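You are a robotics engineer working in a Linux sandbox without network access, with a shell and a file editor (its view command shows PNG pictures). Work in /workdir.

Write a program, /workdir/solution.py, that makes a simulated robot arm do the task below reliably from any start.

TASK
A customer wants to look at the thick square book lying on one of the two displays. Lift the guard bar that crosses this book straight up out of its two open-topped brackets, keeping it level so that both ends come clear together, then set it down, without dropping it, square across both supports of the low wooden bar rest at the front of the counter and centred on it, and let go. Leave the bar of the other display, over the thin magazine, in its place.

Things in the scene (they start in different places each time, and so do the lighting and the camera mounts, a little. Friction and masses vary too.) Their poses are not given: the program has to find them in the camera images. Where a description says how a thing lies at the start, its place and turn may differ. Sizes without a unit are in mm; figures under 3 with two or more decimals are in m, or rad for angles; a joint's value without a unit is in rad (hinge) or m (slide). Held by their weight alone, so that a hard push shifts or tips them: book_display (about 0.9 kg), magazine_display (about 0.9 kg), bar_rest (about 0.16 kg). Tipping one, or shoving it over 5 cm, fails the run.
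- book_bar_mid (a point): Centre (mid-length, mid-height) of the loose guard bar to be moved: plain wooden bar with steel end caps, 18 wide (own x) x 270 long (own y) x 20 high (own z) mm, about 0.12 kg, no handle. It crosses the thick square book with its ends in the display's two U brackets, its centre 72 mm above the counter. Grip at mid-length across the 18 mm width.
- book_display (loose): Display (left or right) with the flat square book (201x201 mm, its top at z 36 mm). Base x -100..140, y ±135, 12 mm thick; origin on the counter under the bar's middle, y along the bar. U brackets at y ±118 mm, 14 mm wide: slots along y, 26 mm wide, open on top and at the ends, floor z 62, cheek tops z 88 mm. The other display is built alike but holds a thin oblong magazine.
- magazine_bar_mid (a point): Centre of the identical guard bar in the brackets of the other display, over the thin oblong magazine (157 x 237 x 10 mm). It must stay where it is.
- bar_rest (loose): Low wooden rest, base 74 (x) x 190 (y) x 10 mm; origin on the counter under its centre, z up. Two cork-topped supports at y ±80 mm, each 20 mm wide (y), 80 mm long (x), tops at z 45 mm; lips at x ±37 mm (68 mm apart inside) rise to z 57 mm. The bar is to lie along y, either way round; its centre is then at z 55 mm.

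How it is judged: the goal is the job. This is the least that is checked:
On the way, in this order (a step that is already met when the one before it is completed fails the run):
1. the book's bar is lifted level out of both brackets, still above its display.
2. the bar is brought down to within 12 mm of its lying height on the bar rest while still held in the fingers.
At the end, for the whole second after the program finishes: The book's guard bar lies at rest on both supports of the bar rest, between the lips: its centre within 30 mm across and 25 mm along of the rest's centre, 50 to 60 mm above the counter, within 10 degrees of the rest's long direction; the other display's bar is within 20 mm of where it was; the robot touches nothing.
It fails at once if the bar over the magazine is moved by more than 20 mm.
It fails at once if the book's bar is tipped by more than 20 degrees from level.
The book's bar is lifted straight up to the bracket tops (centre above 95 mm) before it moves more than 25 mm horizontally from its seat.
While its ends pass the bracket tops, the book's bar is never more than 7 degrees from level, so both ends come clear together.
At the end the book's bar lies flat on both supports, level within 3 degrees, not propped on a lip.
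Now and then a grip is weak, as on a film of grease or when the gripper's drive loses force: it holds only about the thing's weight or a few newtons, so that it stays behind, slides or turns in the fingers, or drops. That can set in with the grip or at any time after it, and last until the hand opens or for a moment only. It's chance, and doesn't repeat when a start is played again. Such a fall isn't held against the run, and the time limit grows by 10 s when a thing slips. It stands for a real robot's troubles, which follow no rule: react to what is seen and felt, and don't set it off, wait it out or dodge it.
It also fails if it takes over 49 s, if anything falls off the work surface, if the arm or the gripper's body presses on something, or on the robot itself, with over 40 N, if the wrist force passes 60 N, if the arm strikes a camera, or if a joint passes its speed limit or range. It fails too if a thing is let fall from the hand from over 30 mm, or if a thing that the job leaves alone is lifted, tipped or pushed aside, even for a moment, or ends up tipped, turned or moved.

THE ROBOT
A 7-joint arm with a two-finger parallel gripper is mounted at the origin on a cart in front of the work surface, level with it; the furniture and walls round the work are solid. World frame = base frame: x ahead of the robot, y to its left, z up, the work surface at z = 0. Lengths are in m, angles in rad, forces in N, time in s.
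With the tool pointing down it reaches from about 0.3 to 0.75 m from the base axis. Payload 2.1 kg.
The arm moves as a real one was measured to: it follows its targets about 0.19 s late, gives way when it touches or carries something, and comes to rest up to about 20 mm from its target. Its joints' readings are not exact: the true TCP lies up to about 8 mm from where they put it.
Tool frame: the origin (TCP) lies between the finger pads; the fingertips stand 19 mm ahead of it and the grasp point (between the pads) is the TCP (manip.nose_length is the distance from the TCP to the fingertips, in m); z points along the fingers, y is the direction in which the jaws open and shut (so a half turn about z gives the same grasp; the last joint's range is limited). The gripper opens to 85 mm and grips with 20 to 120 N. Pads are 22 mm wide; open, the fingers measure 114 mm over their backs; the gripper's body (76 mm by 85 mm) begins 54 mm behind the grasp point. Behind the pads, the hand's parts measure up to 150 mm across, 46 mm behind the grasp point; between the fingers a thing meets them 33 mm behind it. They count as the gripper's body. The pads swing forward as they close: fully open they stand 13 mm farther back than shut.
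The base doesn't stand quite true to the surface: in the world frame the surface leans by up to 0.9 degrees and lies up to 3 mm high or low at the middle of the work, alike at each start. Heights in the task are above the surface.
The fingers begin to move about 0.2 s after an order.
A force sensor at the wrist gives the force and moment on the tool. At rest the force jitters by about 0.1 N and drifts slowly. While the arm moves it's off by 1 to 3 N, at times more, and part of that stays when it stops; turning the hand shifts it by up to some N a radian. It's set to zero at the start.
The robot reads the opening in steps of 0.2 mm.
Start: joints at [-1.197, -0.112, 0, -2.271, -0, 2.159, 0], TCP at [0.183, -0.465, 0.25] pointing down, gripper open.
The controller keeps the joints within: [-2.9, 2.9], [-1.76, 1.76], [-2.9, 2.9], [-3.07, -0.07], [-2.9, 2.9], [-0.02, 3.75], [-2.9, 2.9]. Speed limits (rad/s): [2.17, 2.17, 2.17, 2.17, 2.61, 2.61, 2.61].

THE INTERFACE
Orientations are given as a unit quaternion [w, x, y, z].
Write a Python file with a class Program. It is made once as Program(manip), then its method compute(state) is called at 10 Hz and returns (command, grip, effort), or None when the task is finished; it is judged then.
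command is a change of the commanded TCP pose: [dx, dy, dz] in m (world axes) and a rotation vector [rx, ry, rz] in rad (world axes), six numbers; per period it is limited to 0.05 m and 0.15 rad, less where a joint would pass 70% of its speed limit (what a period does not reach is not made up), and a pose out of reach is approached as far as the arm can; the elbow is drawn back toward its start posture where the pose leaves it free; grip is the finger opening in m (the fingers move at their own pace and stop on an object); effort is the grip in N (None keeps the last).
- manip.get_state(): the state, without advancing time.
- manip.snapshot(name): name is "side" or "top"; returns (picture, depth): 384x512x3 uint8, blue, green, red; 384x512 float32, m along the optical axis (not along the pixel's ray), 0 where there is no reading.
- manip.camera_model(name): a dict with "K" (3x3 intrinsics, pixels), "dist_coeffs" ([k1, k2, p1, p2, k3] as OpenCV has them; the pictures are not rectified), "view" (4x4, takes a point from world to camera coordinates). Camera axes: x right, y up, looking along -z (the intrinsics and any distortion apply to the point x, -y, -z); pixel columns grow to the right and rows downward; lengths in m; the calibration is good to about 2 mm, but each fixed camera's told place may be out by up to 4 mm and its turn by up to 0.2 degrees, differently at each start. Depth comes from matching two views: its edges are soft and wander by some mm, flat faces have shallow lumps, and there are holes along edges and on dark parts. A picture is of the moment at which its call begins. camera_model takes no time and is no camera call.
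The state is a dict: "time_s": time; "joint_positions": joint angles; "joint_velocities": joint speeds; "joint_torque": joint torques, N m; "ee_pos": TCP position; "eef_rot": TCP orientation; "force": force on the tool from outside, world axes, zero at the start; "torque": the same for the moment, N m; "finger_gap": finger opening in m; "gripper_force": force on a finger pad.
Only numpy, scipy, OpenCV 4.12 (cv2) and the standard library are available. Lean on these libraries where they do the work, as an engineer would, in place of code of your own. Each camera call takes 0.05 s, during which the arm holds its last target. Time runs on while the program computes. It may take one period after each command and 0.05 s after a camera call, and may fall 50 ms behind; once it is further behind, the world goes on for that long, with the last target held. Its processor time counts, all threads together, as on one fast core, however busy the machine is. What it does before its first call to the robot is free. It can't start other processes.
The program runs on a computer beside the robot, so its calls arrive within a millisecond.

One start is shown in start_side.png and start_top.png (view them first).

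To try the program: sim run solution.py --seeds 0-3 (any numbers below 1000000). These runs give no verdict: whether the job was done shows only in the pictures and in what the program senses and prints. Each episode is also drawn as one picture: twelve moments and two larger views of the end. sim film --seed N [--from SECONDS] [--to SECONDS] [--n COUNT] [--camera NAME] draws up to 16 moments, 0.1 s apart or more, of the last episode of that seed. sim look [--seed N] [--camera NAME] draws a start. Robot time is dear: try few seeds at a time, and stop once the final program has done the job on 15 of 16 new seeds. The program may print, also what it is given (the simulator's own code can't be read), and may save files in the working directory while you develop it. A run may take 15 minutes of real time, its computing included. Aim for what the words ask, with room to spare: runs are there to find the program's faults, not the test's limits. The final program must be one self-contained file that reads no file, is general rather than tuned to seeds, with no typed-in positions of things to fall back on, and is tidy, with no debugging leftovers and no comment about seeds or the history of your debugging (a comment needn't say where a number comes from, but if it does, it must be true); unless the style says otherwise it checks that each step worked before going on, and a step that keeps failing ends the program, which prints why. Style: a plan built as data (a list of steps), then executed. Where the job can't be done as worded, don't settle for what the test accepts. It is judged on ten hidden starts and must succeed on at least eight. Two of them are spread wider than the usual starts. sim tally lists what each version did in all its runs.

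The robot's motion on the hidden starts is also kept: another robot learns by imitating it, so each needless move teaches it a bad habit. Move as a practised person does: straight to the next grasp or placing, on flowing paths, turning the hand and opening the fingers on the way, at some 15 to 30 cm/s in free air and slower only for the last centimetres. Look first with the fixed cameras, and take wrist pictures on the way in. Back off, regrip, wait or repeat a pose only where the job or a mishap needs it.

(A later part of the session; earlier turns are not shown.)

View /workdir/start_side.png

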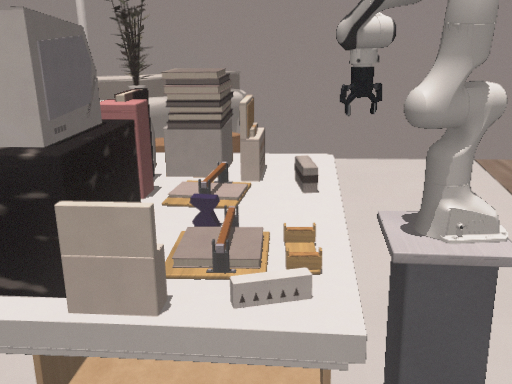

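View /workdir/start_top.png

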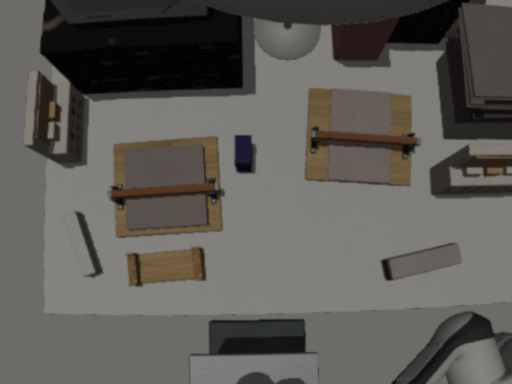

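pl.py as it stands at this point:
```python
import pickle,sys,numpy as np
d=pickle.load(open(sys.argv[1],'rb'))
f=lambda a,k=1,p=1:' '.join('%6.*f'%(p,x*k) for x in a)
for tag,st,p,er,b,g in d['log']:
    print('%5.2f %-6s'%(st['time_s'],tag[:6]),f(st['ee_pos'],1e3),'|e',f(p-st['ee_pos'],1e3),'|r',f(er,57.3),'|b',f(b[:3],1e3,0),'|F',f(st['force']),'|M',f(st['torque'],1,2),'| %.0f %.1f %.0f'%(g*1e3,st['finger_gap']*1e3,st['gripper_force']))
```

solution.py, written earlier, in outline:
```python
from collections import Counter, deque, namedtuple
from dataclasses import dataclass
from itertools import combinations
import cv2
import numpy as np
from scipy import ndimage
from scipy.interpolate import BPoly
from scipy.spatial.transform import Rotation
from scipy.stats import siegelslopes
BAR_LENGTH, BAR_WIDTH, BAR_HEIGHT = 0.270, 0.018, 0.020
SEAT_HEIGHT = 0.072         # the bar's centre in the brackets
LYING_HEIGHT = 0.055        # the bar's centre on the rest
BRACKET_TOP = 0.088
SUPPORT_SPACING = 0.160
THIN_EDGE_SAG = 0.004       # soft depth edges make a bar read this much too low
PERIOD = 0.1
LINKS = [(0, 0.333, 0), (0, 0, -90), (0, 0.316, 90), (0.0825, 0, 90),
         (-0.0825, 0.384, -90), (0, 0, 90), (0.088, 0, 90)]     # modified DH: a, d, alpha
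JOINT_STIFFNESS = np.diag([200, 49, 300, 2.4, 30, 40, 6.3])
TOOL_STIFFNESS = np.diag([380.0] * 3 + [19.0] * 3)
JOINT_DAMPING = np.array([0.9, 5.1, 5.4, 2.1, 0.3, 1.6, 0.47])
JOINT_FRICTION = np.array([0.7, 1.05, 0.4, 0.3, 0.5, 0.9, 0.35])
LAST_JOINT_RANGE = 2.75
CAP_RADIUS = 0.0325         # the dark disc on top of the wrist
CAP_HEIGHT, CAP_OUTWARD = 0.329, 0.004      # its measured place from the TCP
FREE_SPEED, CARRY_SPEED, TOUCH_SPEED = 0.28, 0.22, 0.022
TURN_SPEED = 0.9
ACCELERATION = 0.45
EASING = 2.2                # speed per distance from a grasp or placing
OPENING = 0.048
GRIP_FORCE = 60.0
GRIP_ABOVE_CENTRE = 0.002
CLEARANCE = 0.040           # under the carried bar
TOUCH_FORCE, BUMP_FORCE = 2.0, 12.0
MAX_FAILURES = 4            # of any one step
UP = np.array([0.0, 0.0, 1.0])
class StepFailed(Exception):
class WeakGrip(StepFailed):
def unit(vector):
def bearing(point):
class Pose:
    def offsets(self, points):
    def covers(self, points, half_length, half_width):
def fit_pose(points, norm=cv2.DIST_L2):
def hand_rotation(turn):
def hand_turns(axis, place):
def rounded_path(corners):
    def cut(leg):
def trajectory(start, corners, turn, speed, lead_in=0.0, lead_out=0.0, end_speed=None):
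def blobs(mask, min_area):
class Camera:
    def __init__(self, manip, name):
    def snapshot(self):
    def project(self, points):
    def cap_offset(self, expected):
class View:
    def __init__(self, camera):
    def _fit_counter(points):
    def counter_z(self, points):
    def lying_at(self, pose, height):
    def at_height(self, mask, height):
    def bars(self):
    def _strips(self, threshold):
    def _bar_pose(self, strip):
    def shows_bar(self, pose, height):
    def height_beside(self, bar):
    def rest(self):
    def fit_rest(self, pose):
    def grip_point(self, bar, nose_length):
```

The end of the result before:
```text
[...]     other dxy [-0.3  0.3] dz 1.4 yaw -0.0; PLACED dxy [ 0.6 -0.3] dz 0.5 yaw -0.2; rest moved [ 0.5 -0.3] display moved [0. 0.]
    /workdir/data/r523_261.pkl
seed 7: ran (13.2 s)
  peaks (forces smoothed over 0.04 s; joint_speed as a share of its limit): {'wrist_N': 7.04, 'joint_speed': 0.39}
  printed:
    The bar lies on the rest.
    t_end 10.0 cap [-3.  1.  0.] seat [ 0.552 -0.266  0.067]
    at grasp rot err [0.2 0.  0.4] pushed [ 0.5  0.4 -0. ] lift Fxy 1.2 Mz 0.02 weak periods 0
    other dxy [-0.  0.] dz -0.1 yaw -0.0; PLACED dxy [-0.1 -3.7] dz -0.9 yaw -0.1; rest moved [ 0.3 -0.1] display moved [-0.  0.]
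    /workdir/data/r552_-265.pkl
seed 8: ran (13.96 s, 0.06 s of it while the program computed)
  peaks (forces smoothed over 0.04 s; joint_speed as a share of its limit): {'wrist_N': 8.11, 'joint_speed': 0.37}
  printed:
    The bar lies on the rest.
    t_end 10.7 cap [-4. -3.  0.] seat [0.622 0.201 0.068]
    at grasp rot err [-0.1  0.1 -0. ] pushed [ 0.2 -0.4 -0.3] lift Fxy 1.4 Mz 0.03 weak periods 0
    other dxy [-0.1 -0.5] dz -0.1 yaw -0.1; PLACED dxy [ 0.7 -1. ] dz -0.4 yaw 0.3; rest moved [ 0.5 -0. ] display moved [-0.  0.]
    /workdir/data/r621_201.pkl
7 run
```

```bash
cd /workdir; cat > f1.py <<'E'
def fault(s,out):
    j=s.job;a=s.arm;m=s.mem
    fr={636:.45,664:.15,644:.97,611:.55,523:.5,552:.7,621:.85}.get(int(j.seat.centre[0]*1e3),(j.seat.centre[0]*1e4)%1)
    D=np.linalg.norm((j.rest.centre-j.seat.centre)[:2])
    if 'n' not in m and TAG[0]=='carry' and np.linalg.norm((a.target[:3]-j.seat.centre)[:2])>fr*D: m['n']=2; print('drop at',fr)
    if m.get('n',0)>0: m['n']-=1; return out[0],.026,out[2]
    return out
E
cat > f2.py <<'E'
_t=trajectory
def trajectory(start,corners,turn,speed,**k):
    if speed==CARRY_SPEED: turn=turn+[0,.17*np.sign(start[1])]
    return _t(start,corners,turn,speed,**k)
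E
cat solution.py tail.py f1.py > dev1.py; sim run dev1.py --seeds 2-5; cat solution.py tail.py f2.py > dev2.py; sim run dev2.py --seeds 7;  python3 pl.py data/r552_-265.pkl | tr -s ' ' | tail -n 38
```

```text
seed 2: ran (23.4 s, 0.05 s of it while the program computed)
  peaks (forces smoothed over 0.04 s; joint_speed as a share of its limit): {'wrist_N': 7.26, 'joint_speed': 0.43}
  printed:
    drop at 0.45
    Could not carry it to the rest: the bar slipped out of the fingers. Trying again.
    The bar lies on the rest.
    t_end 20.1 cap [-1. -2.  0.] seat [0.637 0.267 0.069]
    at grasp rot err [-0.1  0.1 -0.1] pushed [ 0.3 -0.3 -0.3] lift Fxy 2.0 Mz 0.10 weak periods 3
    other dxy [ 0.  -0.5] dz -0.3 yaw -0.5; PLACED dxy [3.7 5.8] dz -2.0 yaw 4.2; rest moved [-3.4 -4.5] display moved [0.  0.1]
    /workdir/data/r636_267.pkl
seed 3: ran (21.75 s)
  peaks (forces smoothed over 0.04 s; joint_speed as a share of its limit): {'wrist_N': 3.2, 'joint_speed': 0.35}
  printed:
    drop at 0.15
    Could not carry it to the rest: the bar slipped out of the fingers. Trying again.
    The bar lies on the rest.
    t_end 18.6 cap [-3. -2.  0.] seat [ 0.665 -0.194  0.073]
    at grasp rot err [-0.   0.1  0.1] pushed [ 0.3 -0.1 -0. ] lift Fxy 1.2 Mz 0.02 weak periods 5
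    other dxy [-0.1  0. ] dz -0.1 yaw 0.0; PLACED dxy [-2.4 -3.4] dz -3.4 yaw 0.0; rest moved [-0.1 -0.2] display moved [0. 0.]
    /workdir/data/r664_-194.pkl
seed 4: ran (24.9 s, 0.05 s of it while the program computed)
  peaks (forces smoothed over 0.04 s; joint_speed as a share of its limit): {'wrist_N': 16.57, 'joint_speed': 0.38}
  printed:
    drop at 0.97
    Could not lower it onto the supports: the bar slipped out of the fingers. Trying again.
    Could not lift the bar: the grip lost its force. Trying again.
    The bar lies on the rest.
    t_end 21.6 cap [-8.  2.  0.] seat [0.645 0.168 0.065]
    at grasp rot err [-0.   0.1 -0. ] pushed [1.  0.1 0.2] lift Fxy 1.7 Mz 0.07 weak periods 8
    other dxy [-0.  0.] dz -0.1 yaw 0.0; PLACED dxy [-0.3 -0.6] dz -1.0 yaw 0.0; rest moved [0.4 0. ] display moved [-0.   0.1]
    /workdir/data/r644_167.pkl
seed 5: ran (21.7 s, 0.05 s of it while the program computed)
  peaks (forces smoothed over 0.04 s; joint_speed as a share of its limit): {'wrist_N': 12.53, 'joint_speed': 0.37}
  printed:
    drop at 0.55
    Could not carry it to the rest: the bar slipped out of the fingers. Trying again.
    The bar lies on the rest.
    t_end 18.4 cap [-5. -1.  0.] seat [ 0.612 -0.164  0.07 ]
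    at grasp rot err [0.1 0.1 0.3] pushed [ 0.3  0.1 -0. ] lift Fxy 1.9 Mz 0.08 weak periods 3
    other dxy [0.1 0.1] dz -0.1 yaw -0.0; PLACED dxy [ 1.8 -1. ] dz -1.5 yaw 0.2; rest moved [ 0.6 -0.2] display moved [ 0. -0.]
    /workdir/data/r611_-163.pkl
seed 2 drawn, picture: /workdir/pics/film_29_2.png
seed 3 drawn, picture: /workdir/pics/film_29_3.png
seed 4 drawn, picture: /workdir/pics/film_29_4.png
seed 5 drawn, picture: /workdir/pics/film_29_5.png
4 run
seed 7: ran (13.1 s)
  peaks (forces smoothed over 0.04 s; joint_speed as a share of its limit): {'wrist_N': 7.07, 'joint_speed': 0.39}
  printed:
    The bar lies on the rest.
    t_end 9.9 cap [-3.  1.  0.] seat [ 0.552 -0.266  0.067]
    at grasp rot err [0.2 0.  0.4] pushed [ 0.5  0.4 -0. ] lift Fxy 1.2 Mz 0.02 weak periods 0
    other dxy [-0.  -0.1] dz 0.3 yaw 0.0; PLACED dxy [ 0.1 -2.2] dz -0.3 yaw 0.6; rest moved [-0.1 -0.2] display moved [-0.  0.]
    /workdir/data/r552_-265.pkl
seed 7 drawn, picture: /workdir/pics/film_30_7.png
1 run
 6.10 carry 494.5 -68.2 135.4 |e 2.0 -2.4 -0.2 |r -0.2 -0.5 0.0 |b -1 -0 5 |F -0.2 -1.9 -0.5 |M 0.16 -0.11 0.01 | 0 17.2 58
 6.20 carry 488.5 -47.8 135.4 |e 1.7 -2.2 -0.2 |r -0.2 -0.4 0.0 |b -0 -0 5 |F 0.7 -0.2 -0.7 |M 0.19 -0.11 -0.01 | 0 17.2 58
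 6.30 carry 483.0 -27.3 135.3 |e 1.1 -2.0 -0.1 |r -0.3 -0.3 0.0 |b -0 -1 5 |F -1.5 -1.7 -0.5 |M 0.23 -0.11 -0.00 | 0 17.2 58
 6.40 carry 478.1 -6.6 135.3 |e -0.3 -2.1 -0.1 |r -0.5 0.0 -0.0 |b -0 -1 5 |F 1.3 -1.3 -1.6 |M 0.26 -0.14 -0.01 | 0 17.2 58
 6.50 carry 472.8 13.9 135.5 |e -1.1 -2.0 -0.3 |r -0.6 -0.0 -0.0 |b -0 -1 5 |F -0.3 -0.6 -0.4 |M 0.27 -0.11 0.00 | 0 17.2 58
 6.60 carry 467.2 34.2 135.9 |e -1.7 -1.7 -0.8 |r -0.7 -0.1 -0.0 |b -0 -2 5 |F 0.9 -2.1 -0.5 |M 0.30 -0.13 -0.00 | 0 17.2 58
 6.70 carry 461.6 54.5 135.8 |e -2.3 -1.3 -1.2 |r -0.7 -0.2 -0.0 |b -1 -2 5 |F -0.3 -1.6 -1.0 |M 0.31 -0.12 0.00 | 0 17.2 58
 6.80 carry 455.8 74.7 134.0 |e -2.6 -1.1 -1.3 |r -0.6 -0.0 -0.1 |b -1 -2 5 |F -0.1 -1.9 0.0 |M 0.36 -0.16 -0.01 | 0 17.2 58
 6.90 carry 448.7 92.3 130.8 |e -1.1 0.1 -2.0 |r -0.4 0.0 -0.1 |b -1 -2 5 |F 0.1 -0.3 -0.8 |M 0.43 -0.12 -0.01 | 0 17.2 58
 7.00 carry 442.4 105.9 125.4 |e 0.8 0.8 -2.6 |r 0.0 -0.2 -0.1 |b -1 -2 5 |F -0.1 -0.3 -0.7 |M 0.47 -0.07 -0.01 | 0 17.2 58
 7.10 carry 438.9 115.0 118.0 |e 1.6 0.9 -2.7 |r 0.2 -0.3 -0.2 |b -0 -2 4 |F -0.5 0.3 -0.2 |M 0.45 -0.11 -0.01 | 0 17.2 58
 7.20 carry 437.4 120.0 108.8 |e 1.7 0.5 -2.2 |r 0.2 -0.3 -0.2 |b 0 -2 4 |F -0.1 -0.7 -0.5 |M 0.46 -0.13 -0.01 | 0 17.2 58
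 7.30 carry 437.2 121.4 98.7 |e 1.6 0.3 -1.3 |r 0.1 -0.4 -0.2 |b 0 -2 4 |F 0.7 -0.6 -0.1 |M 0.43 -0.15 -0.01 | 0 17.2 58
 7.40 carry 437.4 120.7 89.2 |e 1.3 1.0 0.2 |r 0.0 -0.5 -0.1 |b 1 -2 4 |F 0.4 -0.9 -2.3 |M 0.39 -0.14 -0.01 | 0 17.2 58
 7.50 carry 437.8 119.7 81.4 |e 0.9 2.0 1.6 |r -0.1 -0.6 -0.1 |b 1 -2 5 |F -0.2 -0.9 -1.5 |M 0.38 -0.17 0.01 | 0 17.2 58
 7.60 carry 438.1 119.2 75.5 |e 0.6 2.5 2.2 |r -0.1 -0.6 0.0 |b 1 -1 5 |F 0.7 -0.2 -0.9 |M 0.37 -0.18 0.01 | 0 17.2 58
 7.70 carry 438.4 119.3 71.4 |e 0.4 2.4 1.9 |r -0.1 -0.5 0.0 |b 1 -1 6 |F 0.6 -0.6 -1.2 |M 0.37 -0.16 -0.00 | 0 17.2 58
 7.80 carry 438.9 120.1 69.0 |e -0.2 1.6 0.7 |r -0.1 -0.3 0.0 |b 1 -0 6 |F -0.3 -1.1 2.9 |M 0.47 0.06 0.03 | 0 17.2 59
 7.90 carry 440.1 121.0 69.0 |e -1.4 0.7 -2.4 |r -0.1 0.0 -0.1 |b 1 -0 6 |F -0.1 -1.0 1.8 |M 0.42 -0.03 0.02 | 0 17.2 59
 8.00 carry 440.6 121.6 68.7 |e -1.9 0.1 -4.9 |r -0.1 0.3 -0.1 |b 0 -0 4 |F -0.4 -1.4 3.1 |M 0.42 -0.01 0.02 | 0 17.2 59
 8.10 lower 441.1 122.0 68.2 |e -2.3 -0.3 -6.7 |r -0.0 0.5 -0.1 |b 0 -0 4 |F -0.8 -1.3 4.5 |M 0.46 0.10 0.04 | 0 17.2 59
 8.20 lower 441.5 122.3 67.8 |e -2.8 -0.5 -8.5 |r -0.0 0.7 -0.1 |b 0 -0 4 |F -1.1 -1.7 6.0 |M 0.50 0.18 0.03 | 0 17.2 59
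 8.30 lower 441.7 122.3 67.6 |e -3.0 -0.6 -9.8 |r -0.1 0.8 -0.2 |b 0 -0 4 |F -1.6 -1.8 6.7 |M 0.48 0.33 0.05 | 0 17.2 60
 8.40 lower 442.4 123.5 66.7 |e -3.6 -1.8 -8.9 |r -0.3 1.1 -0.1 |b 0 -0 4 |F 0.1 -1.1 3.6 |M 0.37 -0.17 -0.01 | 0 17.2 59
 8.50 lower 441.6 124.1 64.6 |e -2.9 -2.4 -6.8 |r -0.2 1.0 0.0 |b 0 -0 4 |F 0.8 -1.3 2.5 |M 0.32 -0.32 -0.04 | 0 17.2 59
 8.60 releas 441.0 124.2 62.1 |e -2.3 -2.5 -5.1 |r -0.3 0.9 0.1 |b 0 -0 4 |F 0.9 -1.3 3.2 |M 0.26 -0.29 -0.04 | 48 17.2 59
 8.70 releas 440.6 124.0 59.9 |e -1.9 -2.3 -5.1 |r -0.3 0.9 0.1 |b 0 -0 4 |F 1.5 -1.1 0.8 |M 0.51 -0.33 -0.06 | 48 17.2 59
 8.80 releas 440.3 123.6 58.7 |e -1.6 -1.9 -5.3 |r 0.1 0.9 0.1 |b 0 -0 4 |F 0.5 -1.0 2.5 |M 0.52 -0.21 -0.03 | 48 17.2 59
 8.90 releas 439.0 123.0 57.9 |e -0.2 -1.3 -4.4 |r 0.1 0.8 0.1 |b 0 -0 4 |F 0.3 -1.1 0.0 |M 0.13 -0.05 0.00 | 48 30.5 0
 9.00 releas 437.5 122.1 56.9 |e 1.2 -0.4 -3.5 |r 0.2 0.6 0.2 |b 0 -0 4 |F 0.4 -0.6 -0.1 |M 0.13 -0.04 -0.01 | 48 45.5 0
 9.10 releas 437.1 121.2 56.5 |e 1.6 0.5 -3.1 |r 0.2 0.5 0.2 |b 0 -0 4 |F 0.3 -1.0 -0.7 |M 0.13 -0.04 -0.01 | 48 48.0 0
 9.20 releas 437.2 120.7 56.6 |e 1.5 1.0 -2.4 |r 0.2 0.5 0.3 |b 0 -0 4 |F 0.4 -0.9 -0.5 |M 0.12 -0.09 0.00 | 48 48.0 0
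 9.30 releas 437.5 120.7 58.1 |e 1.2 1.0 -0.3 |r 0.2 0.6 0.3 |b 0 0 4 |F 0.2 -1.0 -0.8 |M 0.14 -0.08 -0.01 | 48 48.0 0
 9.40 releas 437.3 120.6 63.6 |e 1.4 1.1 1.9 |r 0.2 0.5 0.2 |b 1 0 5 |F 0.0 -0.8 -1.3 |M 0.15 -0.09 -0.00 | 48 48.0 0
 9.50 releas 436.9 120.3 74.5 |e 1.8 1.4 3.0 |r 0.3 0.3 0.2 |b 1 1 5 |F -0.1 -1.9 -0.9 |M 0.16 -0.07 -0.01 | 48 48.0 0
 9.60 releas 437.0 120.1 90.7 |e 1.7 1.6 2.6 |r 0.4 0.2 0.2 |b 1 1 5 |F -0.6 0.5 -0.3 |M 0.13 -0.07 -0.01 | 48 48.0 0
 9.70 releas 437.9 120.1 109.5 |e 0.8 1.6 0.5 |r 0.4 0.4 0.1 |b 1 1 5 |F -0.1 -0.4 -0.2 |M 0.13 -0.09 0.00 | 48 48.0 0
 9.80 releas 438.9 120.3 126.2 |e -0.2 1.4 -3.0 |r 0.4 0.6 0.1 |b 1 1 4 |F -0.3 -0.7 0.1 |M 0.12 -0.08 -0.01 | 48 48.0 0
```

View /workdir/pics/film_29_2.png

```bash
cd /workdir; cat > t5.py <<'E'
import pickle,glob,sys,numpy as np,cv2
from solution import *
np.set_printoptions(precision=3,suppress=True,linewidth=200)
class M:
    def __init__(s,d,p): s.d=d;s.p=p
    def camera_model(s,n): return s.d[n+'_m']
    def snapshot(s,n): return s.p
rows=[]
for f in sys.argv[1:]:
    d=pickle.load(open(f,'rb')); V=lambda p:View(Camera(M(d,p[3]),p[1])); r0=V(d['pics'][0]).rest(); row=[]
    for p in([p for p in d['pics'] if p[0]=='find_bar' and p[1]=='top'][0],d['pics'][-1]):
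        v=V(p);c=v.camera;r=v.rest() or v.fit_rest(r0); print(f,v.rest() is not None,r)
        im=cv2.resize(cv2.convertScaleAbs(p[3][0],alpha=1.7),None,fx=2,fy=2)
        for q,l,w,dz in[(b,.135,.009,.01) for b in v.bars()]+[(r,.09,.04,-.005)]:
            P=np.array([q.centre+a*l*q.axis+b*w*unit(np.cross(q.axis,UP))+UP*dz for a,b in((1,1),(1,-1),(-1,-1),(-1,1))])
            cv2.polylines(im,[np.int32((c.project(P)*2+.5)*16)],True,(0,255,0),1,cv2.LINE_AA,4)
        for b in v.bars(): print('  ',b,v.grip_point(b,.019)-b.centre)
        row.append(im[140:560,120:860])
    rows.append(np.hstack(row))
cv2.imwrite('pics/h.png',np.vstack(rows))
E
python3 t5.py data/r636_267.pkl data/r664_-194.pkl data/r644_167.pkl data/r611_-163.pkl; python3 pl.py data/r644_167.pkl | tr -s ' ' | tail -n 78 | head -64;
```

View /workdir/pics/h.png

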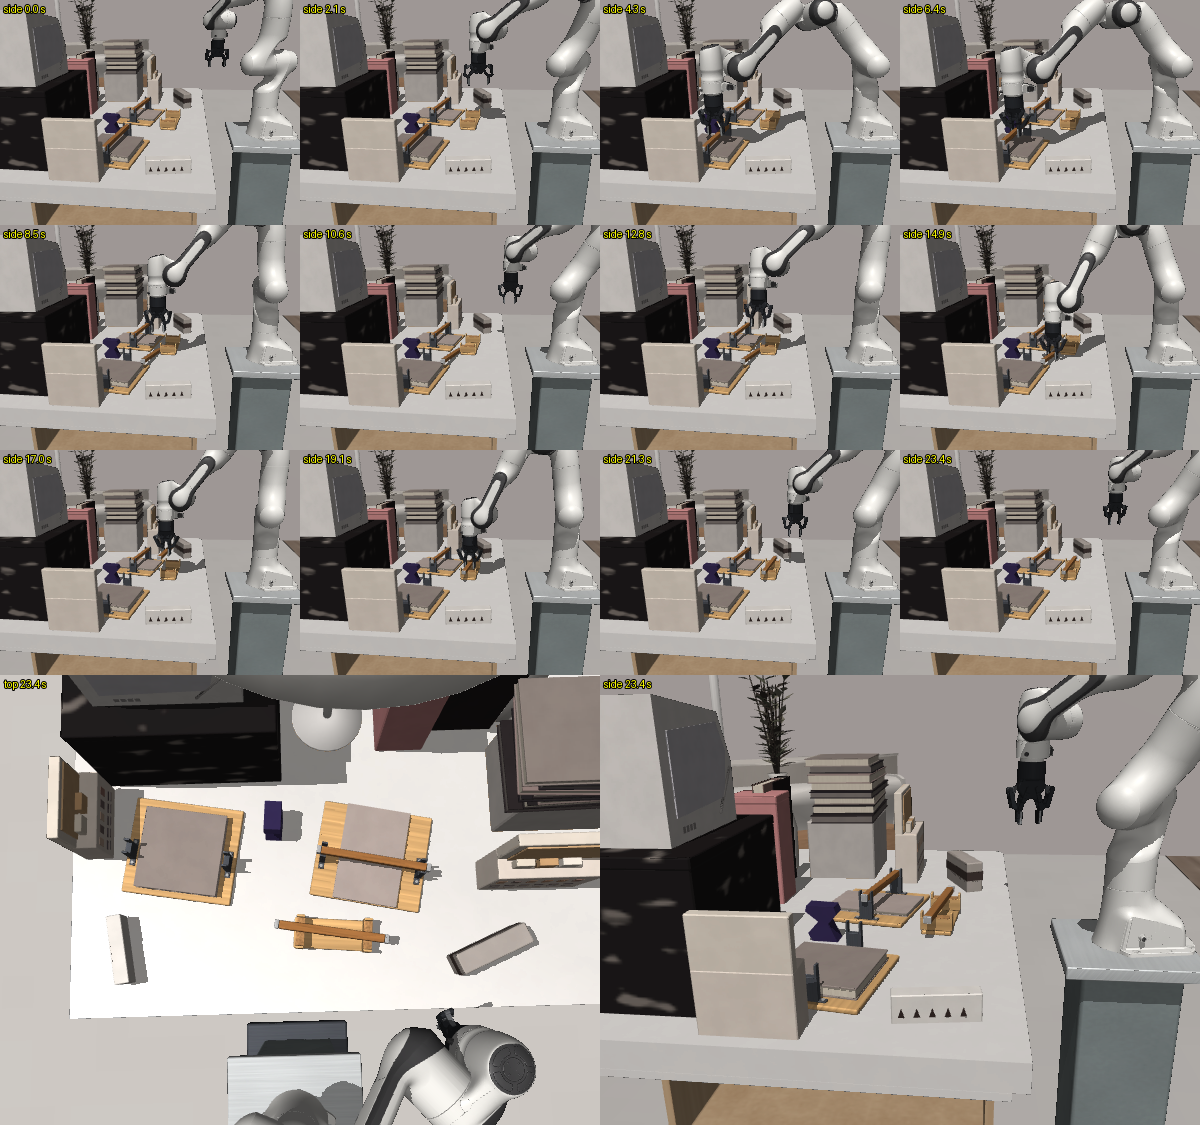

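```text
data/r636_267.pkl True Pose(centre=array([ 0.442, -0.098,  0.05 ]), axis=array([0.165, 0.986, 0.007]))
   Pose(centre=array([ 0.609, -0.2  ,  0.066]), axis=array([0.198, 0.98 , 0.   ])) [0.    0.    0.002]
   Pose(centre=array([0.515, 0.067, 0.026]), axis=array([0.186, 0.972, 0.147])) [0.    0.    0.002]
data/r636_267.pkl False Pose(centre=array([ 0.439, -0.102,  0.05 ]), axis=array([0.09 , 0.996, 0.007]))
   Pose(centre=array([ 0.609, -0.2  ,  0.066]), axis=array([0.19 , 0.981, 0.041])) [0.    0.    0.002]
   Pose(centre=array([ 0.442, -0.096,  0.048]), axis=array([0.163, 0.987, 0.   ])) [0.    0.    0.002]
data/r664_-194.pkl True Pose(centre=array([0.412, 0.12 , 0.058]), axis=array([0.294, 0.956, 0.003]))
   Pose(centre=array([0.637, 0.231, 0.072]), axis=array([0.013, 1.   , 0.   ])) [0.    0.    0.002]
   Pose(centre=array([ 0.588, -0.136,  0.046]), axis=array([ 0.038, -0.999,  0.   ])) [0.    0.    0.015]
data/r664_-194.pkl False Pose(centre=array([0.412, 0.12 , 0.058]), axis=array([0.295, 0.956, 0.003]))
   Pose(centre=array([0.637, 0.231, 0.072]), axis=array([0.014, 1.   , 0.   ])) [0.    0.    0.002]
   Pose(centre=array([0.41 , 0.116, 0.054]), axis=array([0.295, 0.955, 0.   ])) [0.    0.    0.002]
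data/r644_167.pkl False Pose(centre=array([ 0.495, -0.176,  0.047]), axis=array([ 0.117, -0.993, -0.005]))
   Pose(centre=array([ 0.713, -0.272,  0.061]), axis=array([ 0.111, -0.994,  0.   ])) [0.    0.    0.002]
   Pose(centre=array([ 0.491, -0.177,  0.045]), axis=array([ 0.136, -0.991,  0.   ])) [0.    0.    0.002]
data/r644_167.pkl False Pose(centre=array([ 0.495, -0.176,  0.047]), axis=array([ 0.112, -0.994, -0.006]))
   Pose(centre=array([ 0.712, -0.272,  0.061]), axis=array([ 0.111, -0.994,  0.   ])) [0.    0.    0.002]
   Pose(centre=array([ 0.495, -0.177,  0.046]), axis=array([ 0.112, -0.994,  0.   ])) [0.    0.    0.002]
data/r611_-163.pkl True Pose(centre=array([ 0.428, -0.007,  0.054]), axis=array([ 0.033, -0.999, -0.007]))
   Pose(centre=array([0.649, 0.252, 0.069]), axis=array([0.182, 0.983, 0.   ])) [0.    0.    0.002]
   Pose(centre=array([ 0.505, -0.056,  0.008]), axis=array([0.103, 0.995, 0.   ])) [0.005 0.045 0.021]
data/r611_-163.pkl False Pose(centre=array([ 0.429, -0.007,  0.054]), axis=array([ 0.032, -0.999, -0.006]))
   Pose(centre=array([0.649, 0.252, 0.069]), axis=array([0.182, 0.983, 0.   ])) [0.    0.    0.002]
   Pose(centre=array([ 0.43 , -0.008,  0.053]), axis=array([ 0.029, -1.   ,  0.   ])) [0.    0.    0.002]
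13.80 reach 500.4 -177.6 90.1 |e -1.4 -0.9 0.7 |r -0.3 0.0 -0.1 |b -2 0 5 |F -0.3 -0.1 -0.4 |M 0.03 -0.03 -0.01 | 48 48.0 0
13.90 reach 499.8 -178.1 80.8 |e -0.7 -0.4 0.9 |r -0.3 0.0 -0.0 |b -2 0 6 |F -0.1 1.0 -0.5 |M 0.04 -0.03 0.00 | 48 48.0 0
14.00 reach 499.4 -178.3 73.8 |e -0.3 -0.2 0.5 |r -0.3 -0.0 -0.0 |b -2 0 6 |F -0.4 1.1 0.3 |M 0.04 -0.02 -0.01 | 48 48.0 0
14.10 reach 499.1 -178.3 68.4 |e -0.1 -0.2 -0.2 |r -0.2 -0.0 -0.0 |b -2 0 6 |F 0.3 1.5 -0.3 |M 0.03 -0.03 0.01 | 48 48.0 0
14.20 reach 499.0 -178.2 64.1 |e 0.1 -0.3 -1.0 |r -0.2 0.0 -0.0 |b -2 0 6 |F -0.3 0.4 0.2 |M 0.05 -0.03 -0.01 | 48 48.0 0
14.30 reach 498.9 -178.1 60.5 |e 0.2 -0.4 -1.7 |r -0.1 0.0 -0.0 |b -2 0 6 |F -0.7 0.8 -0.4 |M 0.07 -0.02 -0.00 | 48 48.0 0
14.40 reach 498.9 -178.0 57.3 |e 0.2 -0.5 -2.2 |r -0.1 0.1 -0.0 |b -2 -0 5 |F 0.4 0.1 0.2 |M 0.05 -0.03 0.01 | 48 48.0 0
14.50 reach 498.8 -178.1 54.2 |e 0.2 -0.4 -2.4 |r -0.1 0.1 -0.0 |b -2 -0 5 |F -0.2 0.2 1.1 |M 0.04 -0.03 -0.01 | 48 48.0 0
14.60 grasp 498.7 -178.2 51.0 |e 0.4 -0.3 -2.3 |r -0.1 0.1 -0.0 |b -2 -0 4 |F -0.5 0.2 0.3 |M 0.04 -0.04 -0.01 | 41 48.0 0
14.70 grasp 498.3 -178.2 48.4 |e 0.8 -0.3 -1.6 |r -0.1 0.0 -0.0 |b -2 -0 4 |F -0.7 0.8 -0.4 |M 0.05 -0.02 0.01 | 34 48.0 0
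14.80 grasp 498.1 -178.2 47.3 |e 1.0 -0.3 -0.6 |r -0.1 0.0 0.0 |b -1 -0 4 |F -0.2 0.4 0.3 |M 0.07 -0.03 0.00 | 27 48.0 0
14.90 grasp 498.1 -178.4 47.1 |e 1.0 -0.1 -0.4 |r -0.1 0.0 0.0 |b -1 -0 4 |F -0.1 0.7 0.1 |M 0.05 -0.01 -0.00 | 20 41.1 0
15.00 grasp 498.1 -178.6 47.2 |e 0.9 0.0 -0.5 |r -0.1 0.0 0.0 |b -1 -0 4 |F -0.2 0.5 0.1 |M 0.06 -0.02 0.00 | 13 34.0 0
15.10 grasp 498.2 -178.6 47.2 |e 0.9 0.1 -0.5 |r -0.0 0.0 0.0 |b -1 -0 3 |F -0.2 0.5 0.2 |M 0.04 -0.02 0.01 | 6 27.0 0
15.20 grasp 498.3 -178.5 47.2 |e 0.8 0.0 -0.5 |r 0.0 0.0 -0.0 |b -1 -0 3 |F 0.1 0.4 0.1 |M 0.06 -0.07 0.01 | 0 20.1 0
15.30 grasp 498.7 -178.6 47.3 |e 0.4 0.0 -0.6 |r 0.0 0.1 -0.0 |b -1 -0 3 |F -0.2 0.8 2.3 |M 0.11 0.08 -0.01 | 0 17.4 59
15.40 lift 498.7 -178.6 47.3 |e 0.4 0.0 -0.6 |r 0.1 0.1 -0.0 |b -1 -0 3 |F -0.6 0.7 2.2 |M 0.19 0.09 -0.03 | 0 17.4 59
15.50 lift 498.7 -178.6 47.3 |e 0.4 0.1 -0.6 |r 0.1 0.1 -0.1 |b -1 -0 3 |F -0.3 0.9 -0.3 |M 0.08 -0.07 0.00 | 0 17.9 18
15.60 lift 498.7 -178.6 47.4 |e 0.3 0.1 -0.7 |r 0.1 0.1 -0.1 |b -1 -0 3 |F -0.5 0.8 -0.3 |M 0.06 0.05 0.00 | 0 18.0 3
15.70 lift 499.3 -179.0 48.8 |e -0.2 0.5 -2.0 |r 0.2 0.2 -0.1 |b -1 -0 3 |F -1.0 0.4 0.2 |M 0.09 0.10 -0.01 | 0 18.0 3
15.80 lift 499.5 -179.5 49.5 |e -0.5 1.0 -2.8 |r 0.2 0.3 -0.0 |b -1 -0 3 |F -0.7 1.1 -0.1 |M 0.12 0.01 -0.01 | 0 18.0 3
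15.90 lift 499.5 -179.6 49.5 |e -0.4 1.1 -2.8 |r 0.3 0.3 -0.1 |b -1 -0 3 |F -0.2 0.6 0.5 |M 0.04 -0.07 -0.01 | 0 18.0 3
16.00 lift 499.5 -179.6 49.5 |e -0.4 1.0 -2.7 |r 0.3 0.2 -0.1 |b -1 -0 3 |F -0.1 0.7 0.4 |M 0.06 -0.08 -0.03 | 48 18.0 3
16.10 lift 499.5 -179.6 49.5 |e -0.4 1.1 -2.7 |r 0.3 0.2 -0.1 |b -1 -0 3 |F -0.2 0.7 0.4 |M 0.08 -0.09 -0.02 | 48 18.0 3
16.20 lift 499.5 -179.6 49.5 |e -0.4 1.0 -2.7 |r 0.3 0.2 -0.1 |b -1 -0 3 |F -0.2 0.8 0.4 |M 0.08 -0.08 -0.03 | 48 18.0 3
16.30 lift 499.5 -179.6 49.4 |e -0.4 1.1 -2.7 |r 0.3 0.2 -0.1 |b -1 -0 3 |F -0.4 0.6 0.1 |M 0.06 -0.01 0.00 | 48 31.3 0
16.40 grasp 499.4 -179.7 49.4 |e -0.3 1.2 -2.7 |r 0.4 0.2 -0.1 |b -1 -0 3 |F -0.4 0.7 0.2 |M 0.06 -0.01 -0.00 | 41 46.1 0
16.50 grasp 499.4 -179.8 49.4 |e -0.3 1.3 -2.7 |r 0.4 0.2 -0.1 |b -1 0 2 |F -0.3 0.7 0.3 |M 0.07 -0.02 0.00 | 34 48.0 0
16.60 grasp 499.4 -179.8 49.4 |e -0.3 1.3 -2.7 |r 0.4 0.2 -0.1 |b -1 1 1 |F -0.3 0.5 0.1 |M 0.06 -0.02 -0.01 | 27 48.0 0
16.70 grasp 499.4 -179.8 49.4 |e -0.3 1.3 -2.7 |r 0.4 0.2 -0.1 |b -1 1 1 |F -0.1 0.7 0.2 |M 0.06 -0.02 -0.00 | 20 41.1 0
16.80 grasp 499.3 -179.7 49.2 |e -0.2 1.2 -2.5 |r 0.4 0.2 -0.1 |b -1 1 0 |F -0.3 0.6 0.4 |M 0.06 -0.02 0.00 | 13 34.0 0
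16.90 grasp 499.1 -179.5 48.7 |e -0.0 0.9 -2.0 |r 0.3 0.1 -0.1 |b -1 1 -0 |F -0.4 0.7 0.4 |M 0.07 -0.01 0.01 | 6 27.0 0
17.00 grasp 498.8 -179.1 48.0 |e 0.3 0.6 -1.3 |r 0.3 0.1 -0.0 |b -1 1 -0 |F -0.4 0.6 0.2 |M 0.06 -0.02 -0.01 | 0 20.1 0
17.10 grasp 498.8 -179.0 47.9 |e 0.2 0.4 -1.2 |r 0.2 0.1 0.1 |b -1 1 -0 |F -0.5 0.5 3.6 |M -0.00 0.02 0.03 | 0 17.4 59
17.20 lift 498.8 -179.0 47.9 |e 0.2 0.4 -1.2 |r 0.2 0.1 0.1 |b -1 1 -0 |F -0.5 0.6 2.9 |M 0.01 0.00 0.07 | 0 17.4 59
17.30 lift 498.8 -179.0 47.9 |e 0.2 0.4 -1.2 |r 0.2 0.1 0.1 |b -1 1 -0 |F -0.5 0.6 2.9 |M -0.00 0.02 0.07 | 0 17.4 59
17.40 lift 498.9 -179.0 47.9 |e 0.2 0.4 -0.5 |r 0.2 0.1 0.1 |b -1 1 -0 |F -0.0 0.4 1.2 |M -0.02 -0.10 0.04 | 0 17.4 59
17.50 lift 498.7 -178.8 48.1 |e 0.3 0.3 2.5 |r 0.2 0.1 0.2 |b -1 1 0 |F -0.0 0.8 -0.8 |M 0.01 -0.07 0.01 | 0 17.4 58
17.60 lift 498.0 -178.5 49.4 |e 1.0 -0.1 6.5 |r 0.1 -0.1 0.2 |b -1 1 2 |F -0.1 0.7 -1.7 |M 0.06 -0.04 -0.01 | 0 17.4 58
17.70 lift 497.6 -178.2 53.8 |e 1.5 -0.3 8.6 |r 0.1 -0.2 0.3 |b -0 1 3 |F 0.3 1.1 -1.9 |M 0.07 -0.04 -0.02 | 0 17.4 58
17.80 lift 497.5 -178.2 61.9 |e 1.6 -0.3 8.7 |r 0.0 -0.3 0.4 |b -0 1 5 |F -0.1 0.6 -0.8 |M 0.06 -0.04 -0.00 | 0 17.4 58
17.90 lift 497.5 -178.3 73.6 |e 1.6 -0.2 7.2 |r 0.1 -0.3 0.4 |b 0 1 5 |F -0.8 2.2 -2.9 |M 0.05 -0.05 -0.00 | 0 17.4 58
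18.00 lift 497.4 -178.4 88.3 |e 1.7 -0.1 5.0 |r 0.1 -0.3 0.4 |b 0 1 6 |F 0.5 1.3 -2.5 |M 0.06 -0.04 -0.01 | 0 17.4 58
18.10 carry 497.6 -178.6 105.0 |e 1.6 0.1 2.7 |r 0.1 -0.3 0.4 |b 0 1 6 |F -0.0 -0.1 -0.6 |M 0.05 -0.03 -0.00 | 0 17.4 58
18.20 carry 498.6 -178.8 120.8 |e 0.8 0.3 -0.2 |r 0.2 -0.1 0.3 |b 1 1 6 |F -0.0 0.1 -0.7 |M 0.04 -0.03 -0.00 | 0 17.4 58
18.30 carry 500.3 -178.9 132.2 |e -0.4 0.5 -3.2 |r 0.3 0.1 0.2 |b 1 1 5 |F -1.2 -0.3 -1.7 |M 0.06 -0.03 -0.00 | 0 17.4 58
18.40 carry 502.3 -179.1 136.9 |e -1.6 0.6 -4.1 |r 0.3 0.2 0.0 |b 0 2 4 |F -0.7 0.4 -0.3 |M 0.05 0.01 -0.01 | 0 17.4 58
18.50 carry 502.4 -178.6 135.1 |e -0.5 0.2 -3.8 |r 0.2 0.1 -0.0 |b -0 2 3 |F -0.7 1.0 -0.3 |M 0.06 -0.00 -0.00 | 0 17.4 58
18.60 carry 502.3 -178.1 127.9 |e 0.1 -0.3 -3.3 |r 0.0 -0.1 -0.1 |b -0 2 3 |F -1.1 1.1 -0.1 |M 0.06 -0.02 -0.00 | 0 17.4 58
18.70 carry 503.1 -178.3 116.1 |e -0.4 -0.1 -2.1 |r -0.0 -0.2 -0.2 |b -0 2 2 |F -0.7 0.9 0.0 |M 0.03 -0.06 0.00 | 0 17.4 58
18.80 carry 503.3 -178.3 101.9 |e -0.5 -0.1 0.3 |r -0.1 -0.3 -0.2 |b -0 2 3 |F -0.7 -0.2 -2.0 |M 0.03 -0.05 -0.01 | 0 17.4 58
18.90 carry 503.1 -178.1 88.7 |e -0.2 -0.3 3.6 |r -0.2 -0.5 -0.2 |b -0 2 3 |F -0.9 -0.3 -0.9 |M 0.03 -0.05 -0.00 | 0 17.4 58
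19.00 carry 502.9 -178.0 78.7 |e -0.0 -0.4 5.7 |r -0.2 -0.5 -0.2 |b -0 1 5 |F -0.2 0.9 -1.0 |M 0.03 -0.04 -0.00 | 0 17.4 58
19.10 carry 503.0 -178.1 72.0 |e -0.1 -0.3 5.9 |r -0.2 -0.5 -0.2 |b -0 1 6 |F 0.1 0.8 -1.8 |M 0.03 -0.04 -0.02 | 0 17.4 58
19.20 carry 503.2 -178.2 67.9 |e -0.3 -0.2 4.7 |r -0.2 -0.4 -0.2 |b -0 1 7 |F -0.2 0.4 -1.4 |M 0.03 -0.05 0.00 | 0 17.4 58
19.30 carry 503.3 -178.3 65.4 |e -0.4 -0.1 2.8 |r -0.1 -0.3 -0.2 |b -0 1 8 |F 0.3 0.3 -1.2 |M 0.02 -0.04 -0.02 | 0 17.4 58
19.40 carry 503.3 -178.4 63.8 |e -0.5 -0.1 0.8 |r -0.1 -0.2 -0.1 |b -1 1 8 |F -0.5 0.7 -1.0 |M 0.04 -0.04 0.01 | 0 17.4 58
19.50 carry 503.2 -178.4 62.5 |e -0.3 -0.0 -1.0 |r -0.0 -0.1 -0.1 |b -1 1 8 |F -0.3 0.6 -1.0 |M 0.03 -0.04 -0.00 | 0 17.4 58
19.60 carry 503.0 -178.4 61.0 |e -0.1 -0.0 -2.2 |r -0.0 0.0 -0.1 |b -1 1 8 |F -0.4 0.5 -0.8 |M 0.04 -0.03 0.01 | 0 17.4 58
19.70 lower 502.8 -178.4 59.2 |e 0.1 -0.0 -2.8 |r 0.0 0.1 -0.1 |b -1 1 7 |F -0.4 0.2 -1.0 |M 0.05 -0.03 0.00 | 0 17.4 58
19.80 lower 502.6 -178.4 56.9 |e 0.3 -0.0 -2.8 |r 0.0 0.1 -0.1 |b -1 1 6 |F -0.8 1.0 -1.0 |M 0.05 -0.02 0.01 | 0 17.4 58
19.90 lower 502.5 -178.4 54.3 |e 0.4 -0.0 -2.4 |r 0.0 0.1 -0.1 |b -0 1 6 |F 0.1 0.5 -0.8 |M 0.06 -0.03 0.01 | 0 17.4 58
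20.00 lower 502.3 -178.3 51.5 |e 0.6 -0.1 -1.7 |r 0.0 0.1 -0.1 |b -0 1 6 |F 0.1 0.5 -0.8 |M 0.04 -0.03 0.00 | 0 17.4 58
20.10 lower 502.1 -178.2 48.5 |e 0.8 -0.2 -1.0 |r 0.0 0.1 -0.1 |b -0 1 5 |F -0.4 1.2 0.7 |M 0.02 0.02 0.01 | 0 17.4 59
```

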